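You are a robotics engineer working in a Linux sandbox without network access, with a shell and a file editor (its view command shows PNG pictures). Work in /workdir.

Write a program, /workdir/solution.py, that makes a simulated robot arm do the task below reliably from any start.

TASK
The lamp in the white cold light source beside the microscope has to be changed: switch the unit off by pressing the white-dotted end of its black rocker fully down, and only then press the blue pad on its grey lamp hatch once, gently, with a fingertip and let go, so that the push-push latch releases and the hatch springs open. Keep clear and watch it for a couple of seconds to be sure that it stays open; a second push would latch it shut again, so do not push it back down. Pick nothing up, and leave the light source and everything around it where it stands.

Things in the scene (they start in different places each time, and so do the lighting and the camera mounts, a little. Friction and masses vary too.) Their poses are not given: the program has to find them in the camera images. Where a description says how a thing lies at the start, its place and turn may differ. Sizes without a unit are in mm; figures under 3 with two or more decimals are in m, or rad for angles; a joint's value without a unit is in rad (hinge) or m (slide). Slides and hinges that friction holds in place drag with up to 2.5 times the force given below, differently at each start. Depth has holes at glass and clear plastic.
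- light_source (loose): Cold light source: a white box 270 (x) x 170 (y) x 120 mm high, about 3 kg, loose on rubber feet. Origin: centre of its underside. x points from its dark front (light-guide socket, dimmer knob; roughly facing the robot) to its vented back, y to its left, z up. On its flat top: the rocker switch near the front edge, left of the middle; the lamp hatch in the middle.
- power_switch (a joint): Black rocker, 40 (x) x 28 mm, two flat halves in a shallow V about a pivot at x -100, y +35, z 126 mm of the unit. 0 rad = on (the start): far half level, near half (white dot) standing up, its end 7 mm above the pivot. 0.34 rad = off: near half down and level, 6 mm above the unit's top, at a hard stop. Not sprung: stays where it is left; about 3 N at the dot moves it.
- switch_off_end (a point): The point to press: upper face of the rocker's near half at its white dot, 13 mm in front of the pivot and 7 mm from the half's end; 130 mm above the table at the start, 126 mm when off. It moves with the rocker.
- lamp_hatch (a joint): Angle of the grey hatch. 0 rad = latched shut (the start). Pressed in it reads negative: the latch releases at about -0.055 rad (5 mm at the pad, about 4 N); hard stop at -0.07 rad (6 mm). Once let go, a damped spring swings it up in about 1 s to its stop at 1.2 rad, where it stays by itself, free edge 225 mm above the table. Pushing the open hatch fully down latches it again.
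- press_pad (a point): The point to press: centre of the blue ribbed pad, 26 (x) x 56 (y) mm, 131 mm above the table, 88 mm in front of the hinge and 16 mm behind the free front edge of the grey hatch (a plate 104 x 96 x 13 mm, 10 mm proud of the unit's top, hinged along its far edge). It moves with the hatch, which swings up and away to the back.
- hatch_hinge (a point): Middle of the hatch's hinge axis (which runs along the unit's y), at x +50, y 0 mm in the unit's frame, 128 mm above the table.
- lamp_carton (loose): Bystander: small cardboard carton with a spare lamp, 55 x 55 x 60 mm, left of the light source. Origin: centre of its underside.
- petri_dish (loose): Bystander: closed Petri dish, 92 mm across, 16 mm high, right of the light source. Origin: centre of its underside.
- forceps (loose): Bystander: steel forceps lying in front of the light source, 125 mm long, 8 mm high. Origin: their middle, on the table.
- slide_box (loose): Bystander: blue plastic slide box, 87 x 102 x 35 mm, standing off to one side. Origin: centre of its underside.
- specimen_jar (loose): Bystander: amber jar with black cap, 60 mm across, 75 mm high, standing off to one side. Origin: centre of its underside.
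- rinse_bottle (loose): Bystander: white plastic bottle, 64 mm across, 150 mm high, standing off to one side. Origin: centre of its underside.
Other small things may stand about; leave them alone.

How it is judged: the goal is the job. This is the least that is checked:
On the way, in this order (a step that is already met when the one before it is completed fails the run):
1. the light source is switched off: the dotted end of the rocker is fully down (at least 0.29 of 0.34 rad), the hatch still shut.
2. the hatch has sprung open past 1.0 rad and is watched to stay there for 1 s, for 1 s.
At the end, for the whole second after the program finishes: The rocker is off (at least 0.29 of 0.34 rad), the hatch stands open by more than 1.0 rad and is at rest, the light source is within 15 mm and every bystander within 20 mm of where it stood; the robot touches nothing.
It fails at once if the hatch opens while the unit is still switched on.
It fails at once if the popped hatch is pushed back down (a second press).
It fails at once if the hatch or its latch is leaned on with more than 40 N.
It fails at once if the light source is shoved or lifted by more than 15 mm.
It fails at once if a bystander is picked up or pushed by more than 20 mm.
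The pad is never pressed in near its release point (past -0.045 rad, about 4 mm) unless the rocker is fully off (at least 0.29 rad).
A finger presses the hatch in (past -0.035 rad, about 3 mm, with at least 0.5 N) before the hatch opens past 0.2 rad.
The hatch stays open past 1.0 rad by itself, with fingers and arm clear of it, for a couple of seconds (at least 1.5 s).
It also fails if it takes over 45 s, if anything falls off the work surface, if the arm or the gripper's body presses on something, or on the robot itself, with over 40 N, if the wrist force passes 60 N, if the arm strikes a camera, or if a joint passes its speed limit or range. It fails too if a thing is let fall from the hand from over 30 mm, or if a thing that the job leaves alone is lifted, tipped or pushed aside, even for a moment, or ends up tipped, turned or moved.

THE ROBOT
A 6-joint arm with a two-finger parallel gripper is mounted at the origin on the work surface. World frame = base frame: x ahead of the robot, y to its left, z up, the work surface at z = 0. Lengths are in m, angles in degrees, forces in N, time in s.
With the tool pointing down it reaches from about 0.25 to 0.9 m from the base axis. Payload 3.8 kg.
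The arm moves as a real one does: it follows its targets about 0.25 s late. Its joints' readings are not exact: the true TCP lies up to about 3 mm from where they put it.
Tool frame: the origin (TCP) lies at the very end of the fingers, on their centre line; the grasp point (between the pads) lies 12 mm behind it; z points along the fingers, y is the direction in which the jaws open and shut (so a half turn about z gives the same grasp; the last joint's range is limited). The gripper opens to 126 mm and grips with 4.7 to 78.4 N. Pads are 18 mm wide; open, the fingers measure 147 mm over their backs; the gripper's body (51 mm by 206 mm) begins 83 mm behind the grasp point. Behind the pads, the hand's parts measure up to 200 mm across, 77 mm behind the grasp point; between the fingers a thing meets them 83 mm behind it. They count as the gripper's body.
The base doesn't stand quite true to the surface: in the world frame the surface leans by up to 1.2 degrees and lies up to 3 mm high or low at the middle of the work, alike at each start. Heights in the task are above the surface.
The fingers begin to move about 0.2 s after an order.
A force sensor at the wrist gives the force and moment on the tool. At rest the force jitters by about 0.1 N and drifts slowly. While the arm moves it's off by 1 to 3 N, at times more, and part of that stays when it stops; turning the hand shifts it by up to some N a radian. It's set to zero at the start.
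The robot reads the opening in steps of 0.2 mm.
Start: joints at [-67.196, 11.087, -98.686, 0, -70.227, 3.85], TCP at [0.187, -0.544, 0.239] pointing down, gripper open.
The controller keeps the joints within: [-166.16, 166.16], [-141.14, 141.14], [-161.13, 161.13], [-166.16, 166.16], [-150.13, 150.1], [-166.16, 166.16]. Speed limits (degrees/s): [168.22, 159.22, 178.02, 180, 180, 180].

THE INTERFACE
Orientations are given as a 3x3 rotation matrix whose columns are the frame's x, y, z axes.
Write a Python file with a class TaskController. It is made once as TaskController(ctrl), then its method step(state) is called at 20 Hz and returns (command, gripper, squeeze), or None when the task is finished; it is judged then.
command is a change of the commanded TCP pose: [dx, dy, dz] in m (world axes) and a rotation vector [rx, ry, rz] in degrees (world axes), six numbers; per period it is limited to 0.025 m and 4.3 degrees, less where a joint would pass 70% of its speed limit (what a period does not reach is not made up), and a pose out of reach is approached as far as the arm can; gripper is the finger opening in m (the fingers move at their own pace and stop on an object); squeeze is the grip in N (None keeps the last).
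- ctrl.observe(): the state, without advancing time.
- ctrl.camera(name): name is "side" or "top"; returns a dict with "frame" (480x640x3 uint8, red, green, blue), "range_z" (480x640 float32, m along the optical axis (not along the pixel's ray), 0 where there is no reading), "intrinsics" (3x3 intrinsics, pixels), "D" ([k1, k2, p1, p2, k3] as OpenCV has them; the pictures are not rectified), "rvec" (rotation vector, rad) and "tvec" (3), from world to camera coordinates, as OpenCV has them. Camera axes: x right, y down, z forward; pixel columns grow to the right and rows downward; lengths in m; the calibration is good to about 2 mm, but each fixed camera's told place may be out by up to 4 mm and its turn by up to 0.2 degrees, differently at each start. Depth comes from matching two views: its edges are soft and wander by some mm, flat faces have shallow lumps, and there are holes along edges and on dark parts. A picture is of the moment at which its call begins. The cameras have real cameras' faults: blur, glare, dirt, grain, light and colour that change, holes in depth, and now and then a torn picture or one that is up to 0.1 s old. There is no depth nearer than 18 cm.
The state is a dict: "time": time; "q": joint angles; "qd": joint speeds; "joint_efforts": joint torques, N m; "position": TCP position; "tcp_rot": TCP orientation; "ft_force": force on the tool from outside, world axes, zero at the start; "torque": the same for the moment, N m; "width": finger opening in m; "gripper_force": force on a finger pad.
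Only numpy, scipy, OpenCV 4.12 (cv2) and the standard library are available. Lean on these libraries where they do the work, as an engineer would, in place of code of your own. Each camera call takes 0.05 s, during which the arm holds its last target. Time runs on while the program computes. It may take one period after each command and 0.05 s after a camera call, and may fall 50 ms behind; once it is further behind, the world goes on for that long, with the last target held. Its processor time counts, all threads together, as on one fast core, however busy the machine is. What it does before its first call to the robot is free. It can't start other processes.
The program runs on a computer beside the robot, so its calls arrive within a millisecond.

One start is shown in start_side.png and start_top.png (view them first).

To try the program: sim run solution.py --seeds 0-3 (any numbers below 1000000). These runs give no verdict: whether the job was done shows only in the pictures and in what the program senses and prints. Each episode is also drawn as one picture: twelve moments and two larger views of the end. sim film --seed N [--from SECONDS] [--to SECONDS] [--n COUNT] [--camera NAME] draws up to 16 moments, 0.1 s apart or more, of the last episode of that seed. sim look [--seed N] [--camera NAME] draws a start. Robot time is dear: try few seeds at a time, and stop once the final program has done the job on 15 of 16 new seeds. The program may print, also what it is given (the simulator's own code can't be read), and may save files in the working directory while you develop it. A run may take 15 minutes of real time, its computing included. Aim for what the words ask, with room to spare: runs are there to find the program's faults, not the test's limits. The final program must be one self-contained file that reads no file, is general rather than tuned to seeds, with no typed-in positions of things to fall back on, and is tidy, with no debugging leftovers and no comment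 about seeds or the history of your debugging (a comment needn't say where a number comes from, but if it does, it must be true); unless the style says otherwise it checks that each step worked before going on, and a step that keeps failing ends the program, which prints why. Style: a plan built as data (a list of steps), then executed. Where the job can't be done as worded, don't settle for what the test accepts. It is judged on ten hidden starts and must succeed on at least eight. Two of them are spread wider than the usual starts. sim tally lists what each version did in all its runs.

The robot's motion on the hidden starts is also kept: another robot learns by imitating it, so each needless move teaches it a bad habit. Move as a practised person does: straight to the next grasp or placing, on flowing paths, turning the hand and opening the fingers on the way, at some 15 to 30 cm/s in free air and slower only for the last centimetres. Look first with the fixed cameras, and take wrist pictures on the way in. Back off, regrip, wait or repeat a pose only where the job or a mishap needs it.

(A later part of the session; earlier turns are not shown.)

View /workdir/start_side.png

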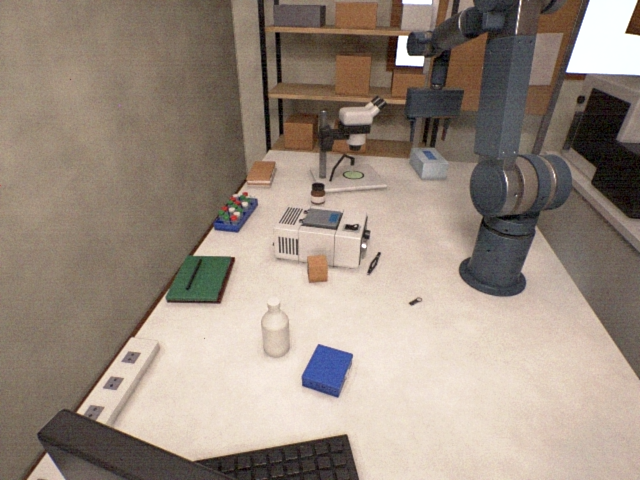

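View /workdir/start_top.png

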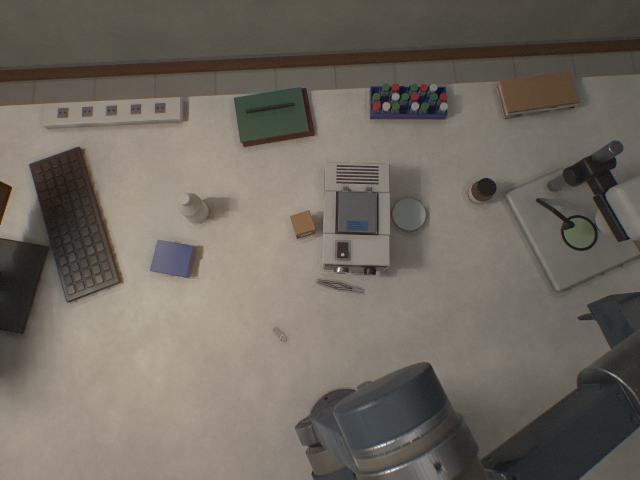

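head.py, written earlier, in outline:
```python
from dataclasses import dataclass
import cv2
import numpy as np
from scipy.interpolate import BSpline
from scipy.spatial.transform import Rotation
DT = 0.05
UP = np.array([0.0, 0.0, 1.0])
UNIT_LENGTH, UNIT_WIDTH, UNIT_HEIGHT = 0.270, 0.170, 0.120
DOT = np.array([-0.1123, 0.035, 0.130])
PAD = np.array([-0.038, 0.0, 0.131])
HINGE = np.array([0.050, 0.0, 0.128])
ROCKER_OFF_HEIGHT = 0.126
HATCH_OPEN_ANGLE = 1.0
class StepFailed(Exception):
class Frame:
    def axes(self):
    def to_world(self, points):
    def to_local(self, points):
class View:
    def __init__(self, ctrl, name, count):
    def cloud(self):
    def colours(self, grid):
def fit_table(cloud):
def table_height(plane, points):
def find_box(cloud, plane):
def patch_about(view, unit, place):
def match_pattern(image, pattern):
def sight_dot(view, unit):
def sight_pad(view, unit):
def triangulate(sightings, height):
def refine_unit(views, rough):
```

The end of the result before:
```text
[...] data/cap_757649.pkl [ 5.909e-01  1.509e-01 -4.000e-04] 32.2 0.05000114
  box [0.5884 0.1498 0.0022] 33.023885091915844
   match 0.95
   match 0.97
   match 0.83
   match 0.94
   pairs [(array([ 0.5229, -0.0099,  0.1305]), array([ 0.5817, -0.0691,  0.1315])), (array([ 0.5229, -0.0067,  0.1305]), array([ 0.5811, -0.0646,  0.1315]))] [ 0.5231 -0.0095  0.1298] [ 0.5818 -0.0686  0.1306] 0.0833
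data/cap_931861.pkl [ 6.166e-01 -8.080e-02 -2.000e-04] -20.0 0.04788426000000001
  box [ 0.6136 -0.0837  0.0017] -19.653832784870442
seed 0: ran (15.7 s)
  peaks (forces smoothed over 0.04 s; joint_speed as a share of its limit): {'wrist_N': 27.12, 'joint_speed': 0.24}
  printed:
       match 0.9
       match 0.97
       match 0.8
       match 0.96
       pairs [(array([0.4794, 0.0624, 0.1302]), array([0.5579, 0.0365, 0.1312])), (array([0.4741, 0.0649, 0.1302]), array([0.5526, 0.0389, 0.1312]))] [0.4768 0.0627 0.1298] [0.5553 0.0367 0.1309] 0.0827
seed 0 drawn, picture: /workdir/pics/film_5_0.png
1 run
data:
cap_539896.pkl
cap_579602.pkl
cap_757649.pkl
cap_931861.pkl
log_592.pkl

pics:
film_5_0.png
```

```bash
cd /workdir; cat > t3.py <<'E'
import pickle,sys,numpy as np,cv2
log,pics,o,yaw=pickle.load(open(sys.argv[1],'rb'))
for tag,st,p in log:
    print(tag,'%.2f'%st['time'],'cmd',(p*1e3).round(1),'pos',(st['position']*1e3).round(2),'F',st['ft_force'].round(2),'T',st['torque'].round(2)[:2],round(st['width']*1e3))
cv2.imwrite('a.png',np.vstack([np.hstack([v[i]['frame'][...,::-1] for v in pics.values()]) for i in(0,1)]))
E
python3 t3.py data/log_592.pkl | awk '($1!="go"&&$1!="out")||NR%3==0'
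```

View /workdir/pics/film_5_0.png

View /workdir/a.png

```text
go 0.40 cmd [ 190.6 -535.7  238.2] pos [ 186.79 -543.85  238.16] F [0.06 0.02 0.04] T [0. 0.] 126
go 0.55 cmd [ 200.2 -515.3  238.2] pos [ 187.12 -543.71  238.4 ] F [-0.51 -0.7  -0.72] T [-0.06  0.04] 121
go 0.70 cmd [ 215.5 -482.8  238.1] pos [ 191.72 -533.45  239.13] F [-1.3  -0.14  0.13] T [0.   0.08] 91
go 0.85 cmd [ 233.4 -444.8  238.1] pos [ 202.48 -509.9   238.52] F [-0.15 -1.16 -0.04] T [-0.05  0.01] 57
go 1.00 cmd [ 251.3 -406.8  238.1] pos [ 218.03 -477.88  239.06] F [-0.22 -0.09 -0.68] T [-0.01  0.02] 24
go 1.15 cmd [ 269.2 -368.8  238. ] pos [ 235.34 -441.73  239.35] F [ 0.08 -0.04 -0.17] T [0.   0.02] 1
go 1.30 cmd [ 287.1 -330.8  237.9] pos [ 253.07 -404.29  239.42] F [-1.33 -0.11 -0.23] T [-0.01  0.02] 0
go 1.45 cmd [ 305.  -292.8  237.6] pos [ 271.15 -366.85  239.33] F [-0.83 -0.78 -0.18] T [-0.02  0.03] 0
go 1.60 cmd [ 322.9 -254.8  237.3] pos [ 289.65 -329.62  239.16] F [-0.86  0.82 -0.11] T [0.01 0.05] 0
go 1.75 cmd [ 340.8 -216.8  236.7] pos [ 308.36 -292.36  238.86] F [-1.02  0.54 -0.55] T [-0.    0.06] 0
go 1.90 cmd [ 358.7 -178.8  235.9] pos [ 327.05 -254.86  238.46] F [-0.87 -0.4  -0.11] T [-0.    0.05] 0
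go 2.05 cmd [ 376.6 -140.8  234.7] pos [ 344.91 -216.72  237.87] F [-0.58 -0.42 -0.11] T [-0.02  0.07] 0
go 2.20 cmd [ 394.4 -102.9  232.9] pos [ 362.54 -178.57  237.02] F [-2.67 -0.65 -0.04] T [-0.01  0.07] 0
go 2.35 cmd [412.3 -64.9 230.1] pos [ 378.8  -140.08  236.77] F [-1.51 -0.81 -0.05] T [-0.04  0.07] 0
go 2.50 cmd [430.1 -27.2 225.5] pos [ 391.86 -101.42  233.59] F [-2.61 -0.8  -0.35] T [-0.04  0.1 ] 0
go 2.65 cmd [447.6  10.  217.2] pos [409.63 -64.03 230.55] F [-1.61 -0.95 -0.09] T [-0.04  0.07] 0
go 2.80 cmd [462.9  42.4 201.6] pos [427.64 -26.75 225.84] F [-1.3  -1.06 -0.65] T [-0.04  0.06] 0
go 2.95 cmd [470.7  59.  178.4] pos [444.92   9.36 216.69] F [-1.5  -0.55  0.68] T [-0.01  0.05] 0
go 3.10 cmd [472.1  62.  158.4] pos [458.6   38.6  200.59] F [-1.1   0.45  0.57] T [0.02 0.03] 0
go 3.25 cmd [472.1  62.2 148. ] pos [467.45  54.75 180.15] F [-1.77 -0.66 -0.04] T [0.02 0.08] 0
rock 3.35 cmd [472.1  62.2 147.5] pos [472.43  59.37 168.65] F [-1.61 -1.21  0.12] T [-0.01  0.02] 0
rock 3.40 cmd [472.1  62.2 147.2] pos [473.29  60.38 163.36] F [-1.85 -0.88 -0.04] T [0.   0.05] 0
rock 3.45 cmd [472.1  62.2 146.9] pos [473.05  60.82 158.65] F [-2.01 -0.78 -0.11] T [-0.03  0.07] 0
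rock 3.50 cmd [472.1  62.2 146.6] pos [472.49  60.99 155.  ] F [-1.83 -0.53 -0.75] T [-0.03  0.07] 0
rock 3.55 cmd [472.1  62.2 146.3] pos [472.07  61.14 152.44] F [-1.97 -1.13 -0.71] T [-0.04  0.09] 0
rock 3.60 cmd [472.1  62.2 146. ] pos [472.    61.3  150.83] F [-2.36 -0.91 -0.79] T [-0.04  0.07] 0
rock 3.65 cmd [472.1  62.2 145.7] pos [472.18  61.48 149.88] F [-2.12 -0.97 -0.42] T [-0.05  0.08] 0
rock 3.70 cmd [472.1  62.2 145.4] pos [472.38  61.67 149.22] F [-2.03 -0.96 -0.25] T [-0.03  0.06] 0
rock 3.75 cmd [472.1  62.2 145.1] pos [472.56  61.81 148.69] F [-1.88 -0.88 -0.57] T [-0.03  0.06] 0
rock 3.80 cmd [472.1  62.2 144.8] pos [472.61  61.94 148.17] F [-1.92 -1.06 -0.17] T [-0.03  0.07] 0
rock 3.85 cmd [472.1  62.2 144.5] pos [472.59  62.04 147.65] F [-2.02 -1.06 -0.02] T [-0.04  0.06] 0
rock 3.90 cmd [472.1  62.2 144.2] pos [472.49  62.09 147.12] F [-1.92 -1.32 -0.35] T [-0.04  0.08] 0
rock 3.95 cmd [472.1  62.2 143.9] pos [472.39  62.12 146.62] F [-2.07 -0.87 -0.23] T [-0.04  0.08] 0
rock 4.00 cmd [472.1  62.2 143.6] pos [472.33  62.18 146.17] F [-2.43 -0.68 -0.21] T [-0.04  0.08] 0
rock 4.05 cmd [472.1  62.2 143.3] pos [472.23  62.18 145.72] F [-2.07 -0.88 -0.25] T [-0.03  0.06] 0
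rock 4.10 cmd [472.1  62.2 143. ] pos [472.22  62.19 145.35] F [-2.1  -1.   -0.07] T [-0.01  0.07] 0
rock 4.15 cmd [472.1  62.2 142.7] pos [472.19  62.2  144.98] F [-2.22 -0.64 -0.  ] T [-0.04  0.07] 0
rock 4.20 cmd [472.1  62.2 142.4] pos [472.18  62.2  144.65] F [-1.97 -0.78  0.11] T [-0.02  0.08] 0
rock 4.25 cmd [472.1  62.2 142.1] pos [472.17  62.24 144.35] F [-1.8  -0.84  0.09] T [-0.03  0.06] 0
rock 4.30 cmd [472.1  62.2 141.8] pos [472.15  62.21 144.  ] F [-1.82 -0.88 -0.  ] T [-0.03  0.07] 0
rock 4.35 cmd [472.1  62.2 141.5] pos [472.16  62.23 143.69] F [-1.95 -1.13 -0.18] T [-0.03  0.08] 0
rock 4.40 cmd [472.1  62.2 141.2] pos [472.14  62.21 143.38] F [-2.27 -0.84 -0.07] T [-0.03  0.06] 0
rock 4.45 cmd [472.1  62.2 140.9] pos [472.14  62.23 143.06] F [-1.91 -0.79 -0.33] T [-0.03  0.06] 0
rock 4.50 cmd [472.1  62.2 140.6] pos [472.12  62.22 142.74] F [-1.77 -0.95 -0.04] T [-0.04  0.06] 0
rock 4.55 cmd [472.1  62.2 140.3] pos [472.12  62.22 142.45] F [-1.82 -0.76  0.04] T [-0.03  0.07] 0
rock 4.60 cmd [472.1  62.2 140. ] pos [472.12  62.23 142.15] F [-1.82 -0.81 -0.09] T [-0.03  0.06] 0
rock 4.65 cmd [472.1  62.2 139.7] pos [472.11  62.22 141.84] F [-1.89 -0.82 -0.14] T [-0.04  0.08] 0
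rock 4.70 cmd [472.1  62.2 139.4] pos [472.1   62.23 141.52] F [-2.18 -0.81  0.07] T [-0.03  0.08] 0
rock 4.75 cmd [472.1  62.2 139.1] pos [472.12  62.21 141.25] F [-2.02 -1.25  0.22] T [-0.03  0.07] 0
rock 4.80 cmd [472.1  62.2 138.8] pos [472.11  62.23 140.94] F [-1.96 -0.89 -0.25] T [-0.04  0.08] 0
rock 4.85 cmd [472.1  62.2 138.5] pos [472.12  62.23 140.64] F [-1.96 -1.27 -0.23] T [-0.04  0.07] 0
rock 4.90 cmd [472.1  62.2 138.2] pos [472.11  62.21 140.34] F [-1.92 -0.89 -0.18] T [-0.03  0.06] 0
rock 4.95 cmd [472.1  62.2 137.9] pos [472.11  62.23 140.03] F [-1.91 -0.77 -0.2 ] T [-0.03  0.06] 0
rock 5.00 cmd [472.1  62.2 137.6] pos [472.13  62.22 139.76] F [-2.14 -0.92 -0.05] T [-0.05  0.07] 0
rock 5.05 cmd [472.1  62.2 137.3] pos [472.12  62.24 139.43] F [-2.23 -1.01 -0.01] T [-0.03  0.06] 0
rock 5.10 cmd [472.1  62.2 137. ] pos [472.11  62.24 139.13] F [-2.15 -1.03 -0.24] T [-0.04  0.06] 0
rock 5.15 cmd [472.1  62.2 136.7] pos [472.11  62.23 138.83] F [-2.36 -1.04 -0.25] T [-0.04  0.08] 0
rock 5.20 cmd [472.1  62.2 136.4] pos [472.11  62.23 138.53] F [-2.3  -1.15 -0.27] T [-0.03  0.07] 0
rock 5.25 cmd [472.1  62.2 136.1] pos [472.1   62.21 138.22] F [-2.28 -1.54  0.01] T [-0.03  0.06] 0
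rock 5.30 cmd [472.1  62.2 135.8] pos [472.12  62.23 137.94] F [-1.87 -0.91 -0.22] T [-0.05  0.08] 0
rock 5.35 cmd [472.1  62.2 135.5] pos [472.09  62.21 137.62] F [-1.9  -0.71  0.33] T [-0.04  0.08] 0
rock 5.40 cmd [472.1  62.2 135.2] pos [472.12  62.22 137.35] F [-2.18 -0.75 -0.3 ] T [-0.03  0.07] 0
rock 5.45 cmd [472.1  62.2 134.9] pos [472.11  62.23 137.03] F [-2.09 -1.02  0.1 ] T [-0.05  0.07] 0
rock 5.50 cmd [472.1  62.2 134.6] pos [472.07  62.21 136.71] F [-2.22 -1.12 -0.3 ] T [-0.04  0.07] 0
rock 5.55 cmd [472.1  62.2 134.3] pos [472.11  62.21 136.44] F [-1.91 -1.12  0.32] T [-0.03  0.06] 0
rock 5.60 cmd [472.1  62.2 134. ] pos [472.1   62.24 136.13] F [-2.2  -1.27 -0.15] T [-0.04  0.08] 0
rock 5.65 cmd [472.1  62.2 133.7] pos [472.09  62.22 135.82] F [-2.26 -0.89  0.13] T [-0.02  0.07] 0
rock 5.70 cmd [472.1  62.2 133.4] pos [472.1   62.23 135.54] F [-2.19 -0.95 -0.11] T [-0.04  0.07] 0
rock 5.75 cmd [472.1  62.2 133.1] pos [472.09  62.21 135.22] F [-1.88 -1.15  0.17] T [-0.03  0.07] 0
rock 5.80 cmd [472.1  62.2 132.8] pos [472.15  62.21 135.  ] F [-2.36 -0.95  2.46] T [-0.05  0.16] 0
rock 5.85 cmd [472.1  62.2 132.5] pos [472.16  62.23 134.82] F [-2.98 -1.1   4.58] T [-0.08  0.31] 0
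rock 5.90 cmd [472.1  62.2 132.2] pos [472.14  62.21 134.64] F [-3.64 -1.24  5.11] T [-0.1   0.45] 0
rock 5.95 cmd [472.1  62.2 131.9] pos [472.07  62.22 134.35] F [-3.82 -1.3   5.12] T [-0.09  0.57] 0
rock 6.00 cmd [472.1  62.2 131.6] pos [471.97  62.19 134.  ] F [-3.85 -1.    5.38] T [-0.09  0.58] 0
rock 6.05 cmd [472.1  62.2 131.3] pos [471.86  62.15 133.63] F [-4.48 -1.13  5.2 ] T [-0.07  0.62] 0
rock 6.10 cmd [472.1  62.2 131. ] pos [471.76  62.14 133.29] F [-4.5  -0.6   5.12] T [-0.06  0.66] 0
rock 6.15 cmd [472.1  62.2 130.7] pos [471.69  62.14 132.95] F [-4.56 -0.97  4.9 ] T [-0.05  0.7 ] 0
rock 6.20 cmd [472.1  62.2 130.4] pos [471.61  62.12 132.62] F [-4.82 -0.91  5.02] T [-0.05  0.74] 0
rock 6.25 cmd [472.1  62.2 130.1] pos [471.52  62.1  132.27] F [-5.18 -0.96  4.93] T [-0.07  0.8 ] 0
rock 6.30 cmd [472.1  62.2 129.8] pos [471.47  62.09 131.96] F [-5.36 -1.04  4.85] T [-0.06  0.81] 0
rock 6.35 cmd [472.1  62.2 129.5] pos [471.41  62.07 131.63] F [-5.57 -0.85  5.13] T [-0.06  0.9 ] 0
rock 6.40 cmd [472.1  62.2 129.2] pos [471.37  62.07 131.29] F [-6.06 -1.17  4.83] T [-0.09  1.01] 0
rock 6.45 cmd [472.1  62.2 128.9] pos [471.37  62.06 130.97] F [-6.42 -1.02  4.9 ] T [-0.09  1.05] 0
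rock 6.50 cmd [472.1  62.2 128.6] pos [471.3   62.05 130.6 ] F [-6.87 -1.06  4.96] T [-0.11  1.16] 0
rock 6.55 cmd [472.1  62.2 128.3] pos [471.31  62.05 130.28] F [-7.39 -1.48  4.89] T [-0.14  1.25] 0
rock 6.60 cmd [472.1  62.2 128. ] pos [471.25  62.04 129.92] F [-7.41 -1.49  4.92] T [-0.16  1.28] 0
rock 6.65 cmd [472.1  62.2 127.7] pos [471.24  62.04 129.61] F [-6.78 -1.39  4.39] T [-0.14  1.13] 0
rock 6.70 cmd [472.1  62.2 127.4] pos [471.29  62.03 129.31] F [-7.07 -1.54  4.74] T [-0.22  1.23] 0
rock 6.75 cmd [472.1  62.2 127.1] pos [471.26  62.05 129.  ] F [-7.13 -1.5   5.09] T [-0.24  1.24] 0
rock 6.80 cmd [472.1  62.2 126.8] pos [471.19  62.03 128.7 ] F [-7.86 -1.62  5.73] T [-0.26  1.31] 0
rock 6.85 cmd [472.1  62.2 126.8] pos [471.18  62.01 128.51] F [-8.5  -1.64 10.84] T [-0.26  1.5 ] 0
rock 6.90 cmd [472.1  62.2 126.8] pos [471.22  62.01 128.44] F [-9.98 -1.68 15.11] T [-0.23  1.7 ] 0
rock 6.95 cmd [472.1  62.2 126.8] pos [471.2   62.03 128.39] F [-10.83  -1.33  17.96] T [-0.24  1.91] 0
rock 7.00 cmd [472.1  62.2 126.8] pos [471.24  62.03 128.37] F [-11.54  -1.11  20.02] T [-0.24  2.08] 0
rock 7.05 cmd [472.1  62.2 126.8] pos [471.24  62.04 128.35] F [-11.99  -1.58  21.8 ] T [-0.23  2.21] 0
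rock 7.10 cmd [472.1  62.2 126.8] pos [471.22  62.01 128.31] F [-12.48  -1.21  22.76] T [-0.22  2.28] 0
rock 7.15 cmd [472.1  62.2 126.8] pos [471.23  62.04 128.31] F [-12.89  -1.47  23.25] T [-0.22  2.33] 0
rock 7.20 cmd [472.1  62.2 126.8] pos [471.24  62.04 128.3 ] F [-12.9   -1.26  23.73] T [-0.24  2.37] 0
rock 7.25 cmd [472.1  62.2 126.8] pos [471.26  62.02 128.32] F [-13.17  -1.47  24.02] T [-0.24  2.42] 0
rock 7.30 cmd [472.1  62.2 126.8] pos [471.27  62.02 128.31] F [-13.09  -1.35  24.32] T [-0.23  2.41] 0
hop 7.35 cmd [472.2  62.2 128.3] pos [471.27  62.03 128.3 ] F [-13.03  -1.09  24.68] T [-0.23  2.43] 0
hop 7.50 cmd [472.4  62.1 131.3] pos [471.25  62.03 128.3 ] F [-13.2   -1.66  24.69] T [-0.24  2.45] 0
hop 7.55 cmd [473.3  61.8 135.7] pos [471.24  62.03 128.27] F [-13.36  -1.41  24.85] T [-0.23  2.45] 0
hop 7.60 cmd [475.6  61.1 141.2] pos [471.25  62.02 128.29] F [-13.34  -1.52  24.71] T [-0.24  2.44] 0
hop 7.65 cmd [479.8  59.8 147.2] pos [471.26  62.04 128.3 ] F [-13.23  -1.55  24.76] T [-0.25  2.44] 0
hop 7.70 cmd [486.5  57.8 152.9] pos [471.27  62.03 128.3 ] F [-13.32  -1.54  24.75] T [-0.23  2.44] 0
hop 7.75 cmd [495.1  55.1 157.2] pos [471.16  62.   128.41] F [-6.75 -0.81 13.92] T [-0.11  1.  ] 0
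hop 7.80 cmd [504.3  52.3 159.8] pos [471.34  62.06 129.42] F [-2.09 -0.69 -1.16] T [-0.04  0.07] 0
hop 7.85 cmd [513.8  49.4 161.1] pos [472.33  62.21 132.29] F [-2.98 -0.63 -1.44] T [-0.    0.17] 0
hop 7.90 cmd [523.4  46.5 161.2] pos [475.81  61.95 137.63] F [-3.51  0.07 -1.02] T [0.  0.2] 0
hop 7.95 cmd [532.   43.9 160.1] pos [482.81  61.06 144.76] F [-3.18 -0.4   0.58] T [-0.01  0.16] 0
hop 8.00 cmd [539.4  41.6 158.2] pos [491.76  59.64 151.35] F [-2.72 -0.76  0.95] T [-0.01  0.09] 0
hop 8.05 cmd [545.5  39.7 155.5] pos [500.87  57.65 156.11] F [-2.09 -0.28  0.36] T [-0.02  0.06] 0
hop 8.10 cmd [550.1  38.3 152.3] pos [509.62  55.32 158.81] F [-1.7  -0.59  1.1 ] T [-0.04  0.06] 0
hop 8.15 cmd [553.1  37.4 148.8] pos [517.94  52.82 159.81] F [-2.39 -1.26  0.51] T [-0.03  0.07] 0
hop 8.20 cmd [554.4  37.  145.5] pos [525.77  50.31 159.55] F [-2.15 -0.81  0.6 ] T [-0.03  0.05] 0
hop 8.25 cmd [554.8  36.9 143.2] pos [532.9   47.99 158.33] F [-1.4  -1.46  0.48] T [-0.04  0.03] 0
hop 8.30 cmd [554.8  36.9 142.8] pos [538.87  45.73 156.35] F [-0.95 -1.13  0.2 ] T [-0.05  0.02] 0
pad 8.35 cmd [554.8  36.9 142.5] pos [543.25  43.56 153.72] F [-1.71 -1.7   0.56] T [-0.05  0.01] 0
pad 8.40 cmd [554.8  36.9 142.2] pos [545.99  41.59 150.75] F [-1.49 -1.25  0.22] T [-0.05  0.02] 0
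pad 8.45 cmd [554.8  36.9 141.9] pos [547.42  39.99 147.95] F [-1.8  -0.98  0.07] T [-0.06  0.03] 0
pad 8.50 cmd [554.8  36.9 141.6] pos [548.17  38.78 145.73] F [-1.87 -0.94 -0.42] T [-0.05  0.07] 0
pad 8.55 cmd [554.8  36.9 141.3] pos [549.49  38.09 144.25] F [-1.93 -0.99 -0.51] T [-0.04  0.05] 0
pad 8.60 cmd [554.8  36.9 141. ] pos [550.69  37.66 143.48] F [-1.82 -1.23 -0.33] T [-0.05  0.06] 0
pad 8.65 cmd [554.8  36.9 140.7] pos [551.67  37.43 143.11] F [-1.96 -1.52 -0.39] T [-0.04  0.06] 0
pad 8.70 cmd [554.8  36.9 140.4] pos [552.5   37.3  142.94] F [-1.93 -1.05  0.02] T [-0.03  0.06] 0
pad 8.75 cmd [554.8  36.9 140.1] pos [553.17  37.22 142.77] F [-1.84 -0.87 -0.14] T [-0.02  0.06] 0
pad 8.80 cmd [554.8  36.9 139.8] pos [553.65  37.17 142.54] F [-1.77 -0.97 -0.05] T [-0.05  0.06] 0
pad 8.85 cmd [554.8  36.9 139.5] pos [554.    37.14 142.23] F [-1.98 -0.8  -0.15] T [-0.04  0.06] 0
pad 8.90 cmd [554.8  36.9 139.2] pos [554.18  37.09 141.83] F [-2.19 -0.97 -0.23] T [-0.04  0.06] 0
pad 8.95 cmd [554.8  36.9 138.9] pos [554.33  37.03 141.44] F [-2.46 -0.97 -0.03] T [-0.04  0.08] 0
pad 9.00 cmd [554.8  36.9 138.6] pos [554.51  37.03 141.11] F [-2.16 -1.12  0.05] T [-0.04  0.08] 0
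pad 9.05 cmd [554.8  36.9 138.3] pos [554.67  37.01 140.77] F [-2.28 -1.32 -0.16] T [-0.04  0.08] 0
pad 9.10 cmd [554.8  36.9 138. ] pos [554.82  36.98 140.47] F [-2.28 -0.92 -0.06] T [-0.06  0.06] 0
pad 9.15 cmd [554.8  36.9 137.7] pos [554.98  37.   140.23] F [-2.07 -1.12 -0.02] T [-0.03  0.08] 0
pad 9.20 cmd [554.8  36.9 137.4] pos [555.14  37.02 139.98] F [-2.09 -1.15 -0.07] T [-0.05  0.07] 0
pad 9.25 cmd [554.8  36.9 137.1] pos [555.26  37.   139.74] F [-2.19 -1.02  0.2 ] T [-0.04  0.08] 0
pad 9.30 cmd [554.8  36.9 136.8] pos [555.41  37.01 139.51] F [-2.03 -1.14  0.09] T [-0.03  0.07] 0
pad 9.35 cmd [554.8  36.9 136.5] pos [555.57  37.04 139.32] F [-1.8  -1.07 -0.  ] T [-0.05  0.06] 0
pad 9.40 cmd [554.8  36.9 136.2] pos [555.71  37.03 139.08] F [-1.89 -1.07  0.03] T [-0.04  0.09] 0
pad 9.45 cmd [554.8  36.9 135.9] pos [555.87  37.06 138.9 ] F [-2.03 -0.97 -0.07] T [-0.03  0.07] 0
pad 9.50 cmd [554.8  36.9 135.6] pos [556.01  37.07 138.71] F [-2.17 -1.04 -0.21] T [-0.04  0.08] 0
pad 9.55 cmd [554.8  36.9 135.3] pos [556.15  37.1  138.48] F [-1.96 -1.02 -0.01] T [-0.05  0.08] 0
pad 9.60 cmd [554.8  36.9 135. ] pos [556.31  37.11 138.3 ] F [-1.9  -1.15  0.19] T [-0.03  0.07] 0
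pad 9.65 cmd [554.8  36.9 134.7] pos [556.47  37.13 138.1 ] F [-2.06 -1.4   0.16] T [-0.05  0.07] 0
pad 9.70 cmd [554.8  36.9 134.4] pos [556.57  37.16 137.87] F [-2.07 -1.27  0.07] T [-0.03  0.07] 0
pad 9.75 cmd [554.8  36.9 134.1] pos [556.73  37.18 137.69] F [-2.22 -1.44 -0.04] T [-0.05  0.08] 0
pad 9.80 cmd [554.8  36.9 133.8] pos [556.86  37.2  137.47] F [-1.77 -0.99  0.11] T [-0.03  0.05] 0
pad 9.85 cmd [554.8  36.9 133.5] pos [556.64  37.17 137.01] F [-1.7  -1.06  0.39] T [-0.03  0.07] 0
pad 9.90 cmd [554.8  36.9 133.2] pos [556.15  37.12 136.35] F [-2.25 -0.9  -0.  ] T [-0.04  0.06] 0
pad 9.95 cmd [554.8  36.9 132.9] pos [555.65  37.04 135.72] F [-2.05 -1.05  0.24] T [-0.03  0.06] 0
pad 10.00 cmd [554.8  36.9 132.6] pos [555.31  36.99 135.18] F [-2.03 -1.16 -0.04] T [-0.05  0.08] 0
pad 10.05 cmd [554.8  36.9 132.3] pos [555.1   36.97 134.7 ] F [-2.24 -0.99 -0.18] T [-0.04  0.08] 0
pad 10.10 cmd [554.8  36.9 132. ] pos [554.97  36.94 134.3 ] F [-2.04 -1.04  0.23] T [-0.02  0.07] 0
pad 10.15 cmd [554.8  36.9 131.7] pos [554.94  36.95 133.97] F [-1.85 -0.79 -0.03] T [-0.03  0.06] 0
pad 10.20 cmd [554.8  36.9 131.4] pos [554.92  36.92 133.69] F [-2.16 -1.06  1.56] T [-0.04  0.12] 0
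pad 10.25 cmd [554.8  36.9 131.1] pos [554.93  36.93 133.47] F [-2.68 -1.09  2.98] T [-0.08  0.18] 0
pad 10.30 cmd [554.8  36.9 130.8] pos [554.95  36.94 133.26] F [-2.6  -1.33  3.33] T [-0.08  0.24] 0
pad 10.35 cmd [554.8  36.9 130.5] pos [554.94  36.93 132.99] F [-2.72 -1.42  3.2 ] T [-0.1   0.25] 0
pad 10.40 cmd [554.8  36.9 130.2] pos [554.93  36.93 132.67] F [-2.79 -1.12  3.41] T [-0.12  0.23] 0
pad 10.45 cmd [554.8  36.9 129.9] pos [554.93  36.93 132.32] F [-2.62 -1.04  3.28] T [-0.11  0.2 ] 0
pad 10.50 cmd [554.8  36.9 129.6] pos [554.93  36.93 131.98] F [-2.39 -1.08  3.66] T [-0.13  0.16] 0
pad 10.55 cmd [554.8  36.9 129.3] pos [554.91  36.94 131.63] F [-2.25 -1.09  3.55] T [-0.12  0.13] 0
pad 10.60 cmd [554.8  36.9 129. ] pos [554.91  36.93 131.3 ] F [-1.96 -1.22  3.86] T [-0.12  0.13] 0
pad 10.65 cmd [554.8  36.9 128.7] pos [554.94  36.91 130.98] F [-2.01 -1.31  3.79] T [-0.15  0.08] 0
pad 10.70 cmd [554.8  36.9 128.4] pos [554.9   36.93 130.66] F [-1.76 -1.33  3.7 ] T [-0.13  0.06] 0
pad 10.75 cmd [554.8  36.9 128.1] pos [554.91  36.91 130.33] F [-2.29 -1.32  3.75] T [-0.15  0.04] 0
pad 10.80 cmd [554.8  36.9 127.8] pos [554.92  36.92 130.06] F [-2.09 -1.52  3.97] T [-0.16  0.02] 0
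pad 10.85 cmd [554.8  36.9 127.5] pos [554.91  36.92 129.74] F [-2.04 -1.48  4.03] T [-0.18  0.03] 0
pad 10.90 cmd [554.8  36.9 127.2] pos [554.92  36.93 129.46] F [-1.71 -1.39  4.31] T [-0.18  0.  ] 0
pad 10.95 cmd [554.8  36.9 126.9] pos [554.94  36.92 129.16] F [-1.64 -1.51  4.06] T [-0.18 -0.02] 0
pad 11.00 cmd [554.8  36.9 126.6] pos [554.92  36.93 128.84] F [-1.29 -1.48  3.71] T [-0.19 -0.06] 0
pad 11.05 cmd [554.8  36.9 126.3] pos [554.94  36.91 128.54] F [-1.28 -1.51  4.01] T [-0.19 -0.09] 0
pad 11.10 cmd [554.8  36.9 126. ] pos [554.94  36.92 128.23] F [-1.32 -1.97  3.97] T [-0.19 -0.09] 0
pad 11.15 cmd [554.8  36.9 125.7] pos [554.95  36.93 127.93] F [-1.34 -1.65  3.7 ] T [-0.21 -0.13] 0
pad 11.20 cmd [554.8  36.9 125.4] pos [554.97  36.91 127.65] F [-1.23 -1.63  4.6 ] T [-0.22 -0.15] 0
pad 11.25 cmd [554.8  36.9 125.4] pos [554.99  36.93 127.44] F [-1.76 -1.91  7.29] T [-0.24 -0.06] 0
pad 11.30 cmd [554.8  36.9 125.4] pos [555.01  36.9  127.3 ] F [-2.57 -2.01  9.25] T [-0.26  0.08] 0
pad 11.35 cmd [554.8  36.9 125.4] pos [555.05  36.94 127.18] F [-3.27 -1.99 10.61] T [-0.27  0.21] 0
pad 11.40 cmd [554.8  36.9 125.4] pos [555.05  36.92 127.07] F [-3.79 -2.17 12.37] T [-0.29  0.31] 0
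pad 11.45 cmd [554.8  36.9 125.4] pos [555.07  36.92 127.  ] F [-4.17 -2.02 13.03] T [-0.3   0.38] 0
pad 11.50 cmd [554.8  36.9 125.4] pos [555.1   36.93 126.98] F [-4.38 -1.98 13.56] T [-0.3   0.43] 0
pad 11.55 cmd [554.8  36.9 125.4] pos [555.09  36.92 126.94] F [-4.2  -1.9  14.19] T [-0.3   0.45] 0
pad 11.60 cmd [554.8  36.9 125.4] pos [555.08  36.93 126.91] F [-4.69 -2.15 14.35] T [-0.32  0.48] 0
pad 11.65 cmd [554.8  36.9 125.4] pos [555.08  36.92 126.9 ] F [-4.67 -1.94 14.66] T [-0.31  0.5 ] 0
pad 11.70 cmd [554.8  36.9 125.4] pos [555.11  36.92 126.91] F [-4.71 -2.2  14.42] T [-0.31  0.5 ] 0
out 11.75 cmd [554.7  36.9 126.9] pos [555.09  36.93 126.88] F [-4.63 -2.35 14.79] T [-0.33  0.51] 0
out 12.00 cmd [550.6  36.4 139.7] pos [555.08  36.92 126.89] F [-4.75 -2.09 14.96] T [-0.31  0.53] 0
out 12.15 cmd [533.2  34.3 160. ] pos [554.97  36.92 127.26] F [-1.04 -1.75  7.91] T [-0.21 -0.16] 0
out 12.30 cmd [504.1  30.8 181.5] pos [546.87  35.83 137.87] F [-0.26 -0.37  0.06] T [ 0.02 -0.28] 0
out 12.45 cmd [479.1  27.8 196.4] pos [528.26  33.28 158.79] F [-2.27 -0.79  0.66] T [-0.03  0.02] 0
out 12.60 cmd [461.8  25.7 205.6] pos [503.35  29.89 178.54] F [-1.65 -0.4   0.59] T [-0.04  0.08] 0
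out 12.75 cmd [453.5  24.7 209.8] pos [480.77  26.79 193.19] F [-2.98 -1.19  0.79] T [-0.05  0.1 ] 0
out 12.90 cmd [453.5  24.7 209.8] pos [464.47  24.56 202.57] F [-2.56 -0.91 -0.01] T [-0.05  0.12] 0
out 13.05 cmd [453.5  24.7 209.8] pos [457.15  23.57 207.75] F [-2.05 -1.15  0.18] T [-0.04  0.1 ] 0
out 13.20 cmd [453.5  24.7 209.8] pos [454.98  23.27 209.16] F [-1.9  -0.84  0.26] T [-0.02  0.07] 0
out 13.35 cmd [453.5  24.7 209.8] pos [454.03  23.69 209.49] F [-2.03 -1.1   0.12] T [-0.04  0.09] 0
out 13.50 cmd [453.5  24.7 209.8] pos [453.67  24.4  209.86] F [-2.2  -0.86 -0.11] T [-0.02  0.07] 0
out 13.65 cmd [453.5  24.7 209.8] pos [453.57  24.67 210.08] F [-2.16 -0.77 -0.15] T [-0.03  0.07] 0
out 13.80 cmd [453.5  24.7 209.8] pos [453.5   24.72 210.16] F [-2.26 -1.08 -0.09] T [-0.05  0.09] 0
out 13.95 cmd [453.5  24.7 209.8] pos [453.48  24.72 210.19] F [-2.27 -0.83 -0.05] T [-0.03  0.08] 0
out 14.10 cmd [453.5  24.7 209.8] pos [453.46  24.73 210.2 ] F [-2.24 -0.88  0.16] T [-0.03  0.06] 0
out 14.25 cmd [453.5  24.7 209.8] pos [453.47  24.73 210.21] F [-2.19 -0.93  0.13] T [-0.02  0.06] 0
```

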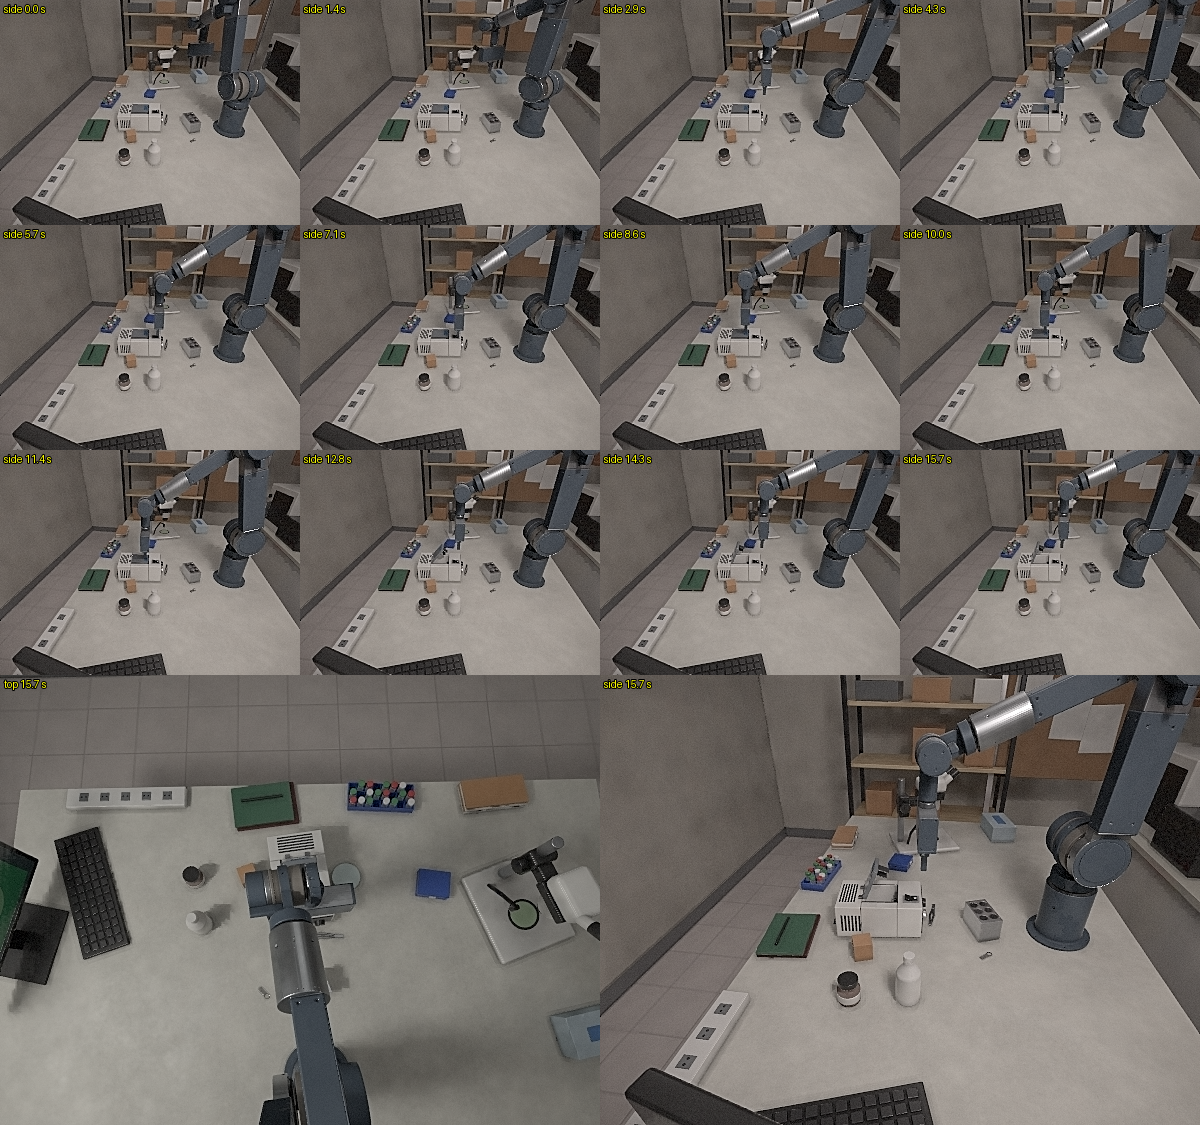

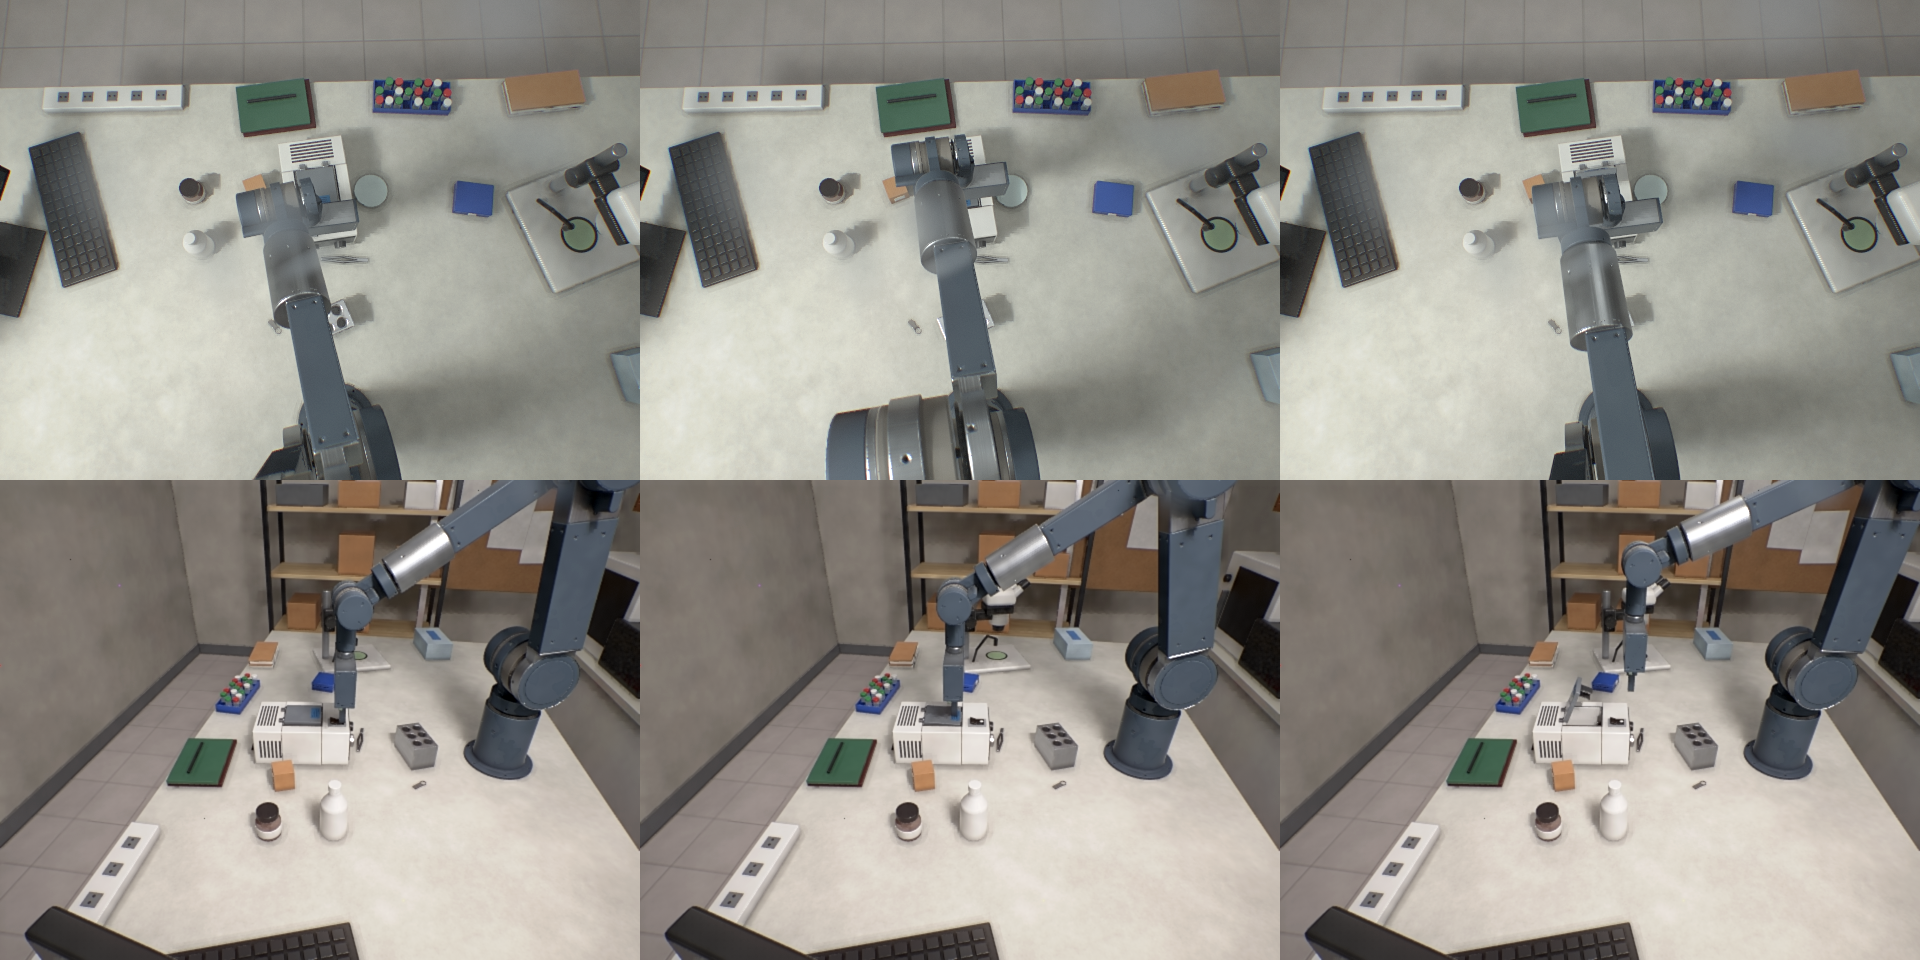

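```bash
cd /workdir; cat > t4.py <<'E'
import pickle,sys
from head import *
log,pics,o,yaw=pickle.load(open(sys.argv[1],'rb'));u=Frame(o,yaw)
class C:
    def __init__(s,p):s.p=p
    def camera(s,n):return s.p
out=[]
for k,i in(('rock',1),('end',1),('end',0)):
    c=pics[k][i];v=View(C(c),'side',1);P=u.to_local(v.cloud())
    P=P[(abs(P[:,1])<.055)&(abs(P[:,0])<.16)&(P[:,2]>.07)&(P[:,2]<.27)]
    im=np.full((420,640,3),255,np.uint8)
    for p in P: cv2.circle(im,(int(320-p[0]*2e3),int(560-p[2]*2e3)),1,(0,0,0),-1)
    for a in(0,1.,1.2): cv2.line(im,(220,304),(int(220+208*np.cos(a)),int(304-208*np.sin(a))),(0,0,255))
    p=cv2.projectPoints(u.to_world([0,0,.15])[None],v.rvec,v.tvec,v.K,v.D)[0].ravel().astype(int)
    s=np.s_[p[1]-40:p[1]+40,p[0]-64:p[0]+64]
    z=c['range_z'][s];h=cv2.applyColorMap(np.clip((z-1)/.5*255,0,255).astype(np.uint8),cv2.COLORMAP_JET);h[z==0]=0
    out.append(np.vstack([im,cv2.resize(c['frame'][s][...,::-1],None,fx=5,fy=5),cv2.resize(h,None,fx=5,fy=5,interpolation=0)]))
cv2.imwrite('a.png',np.hstack(out))
E
python3 t4.py data/log_592.pkl
```

View /workdir/a.png

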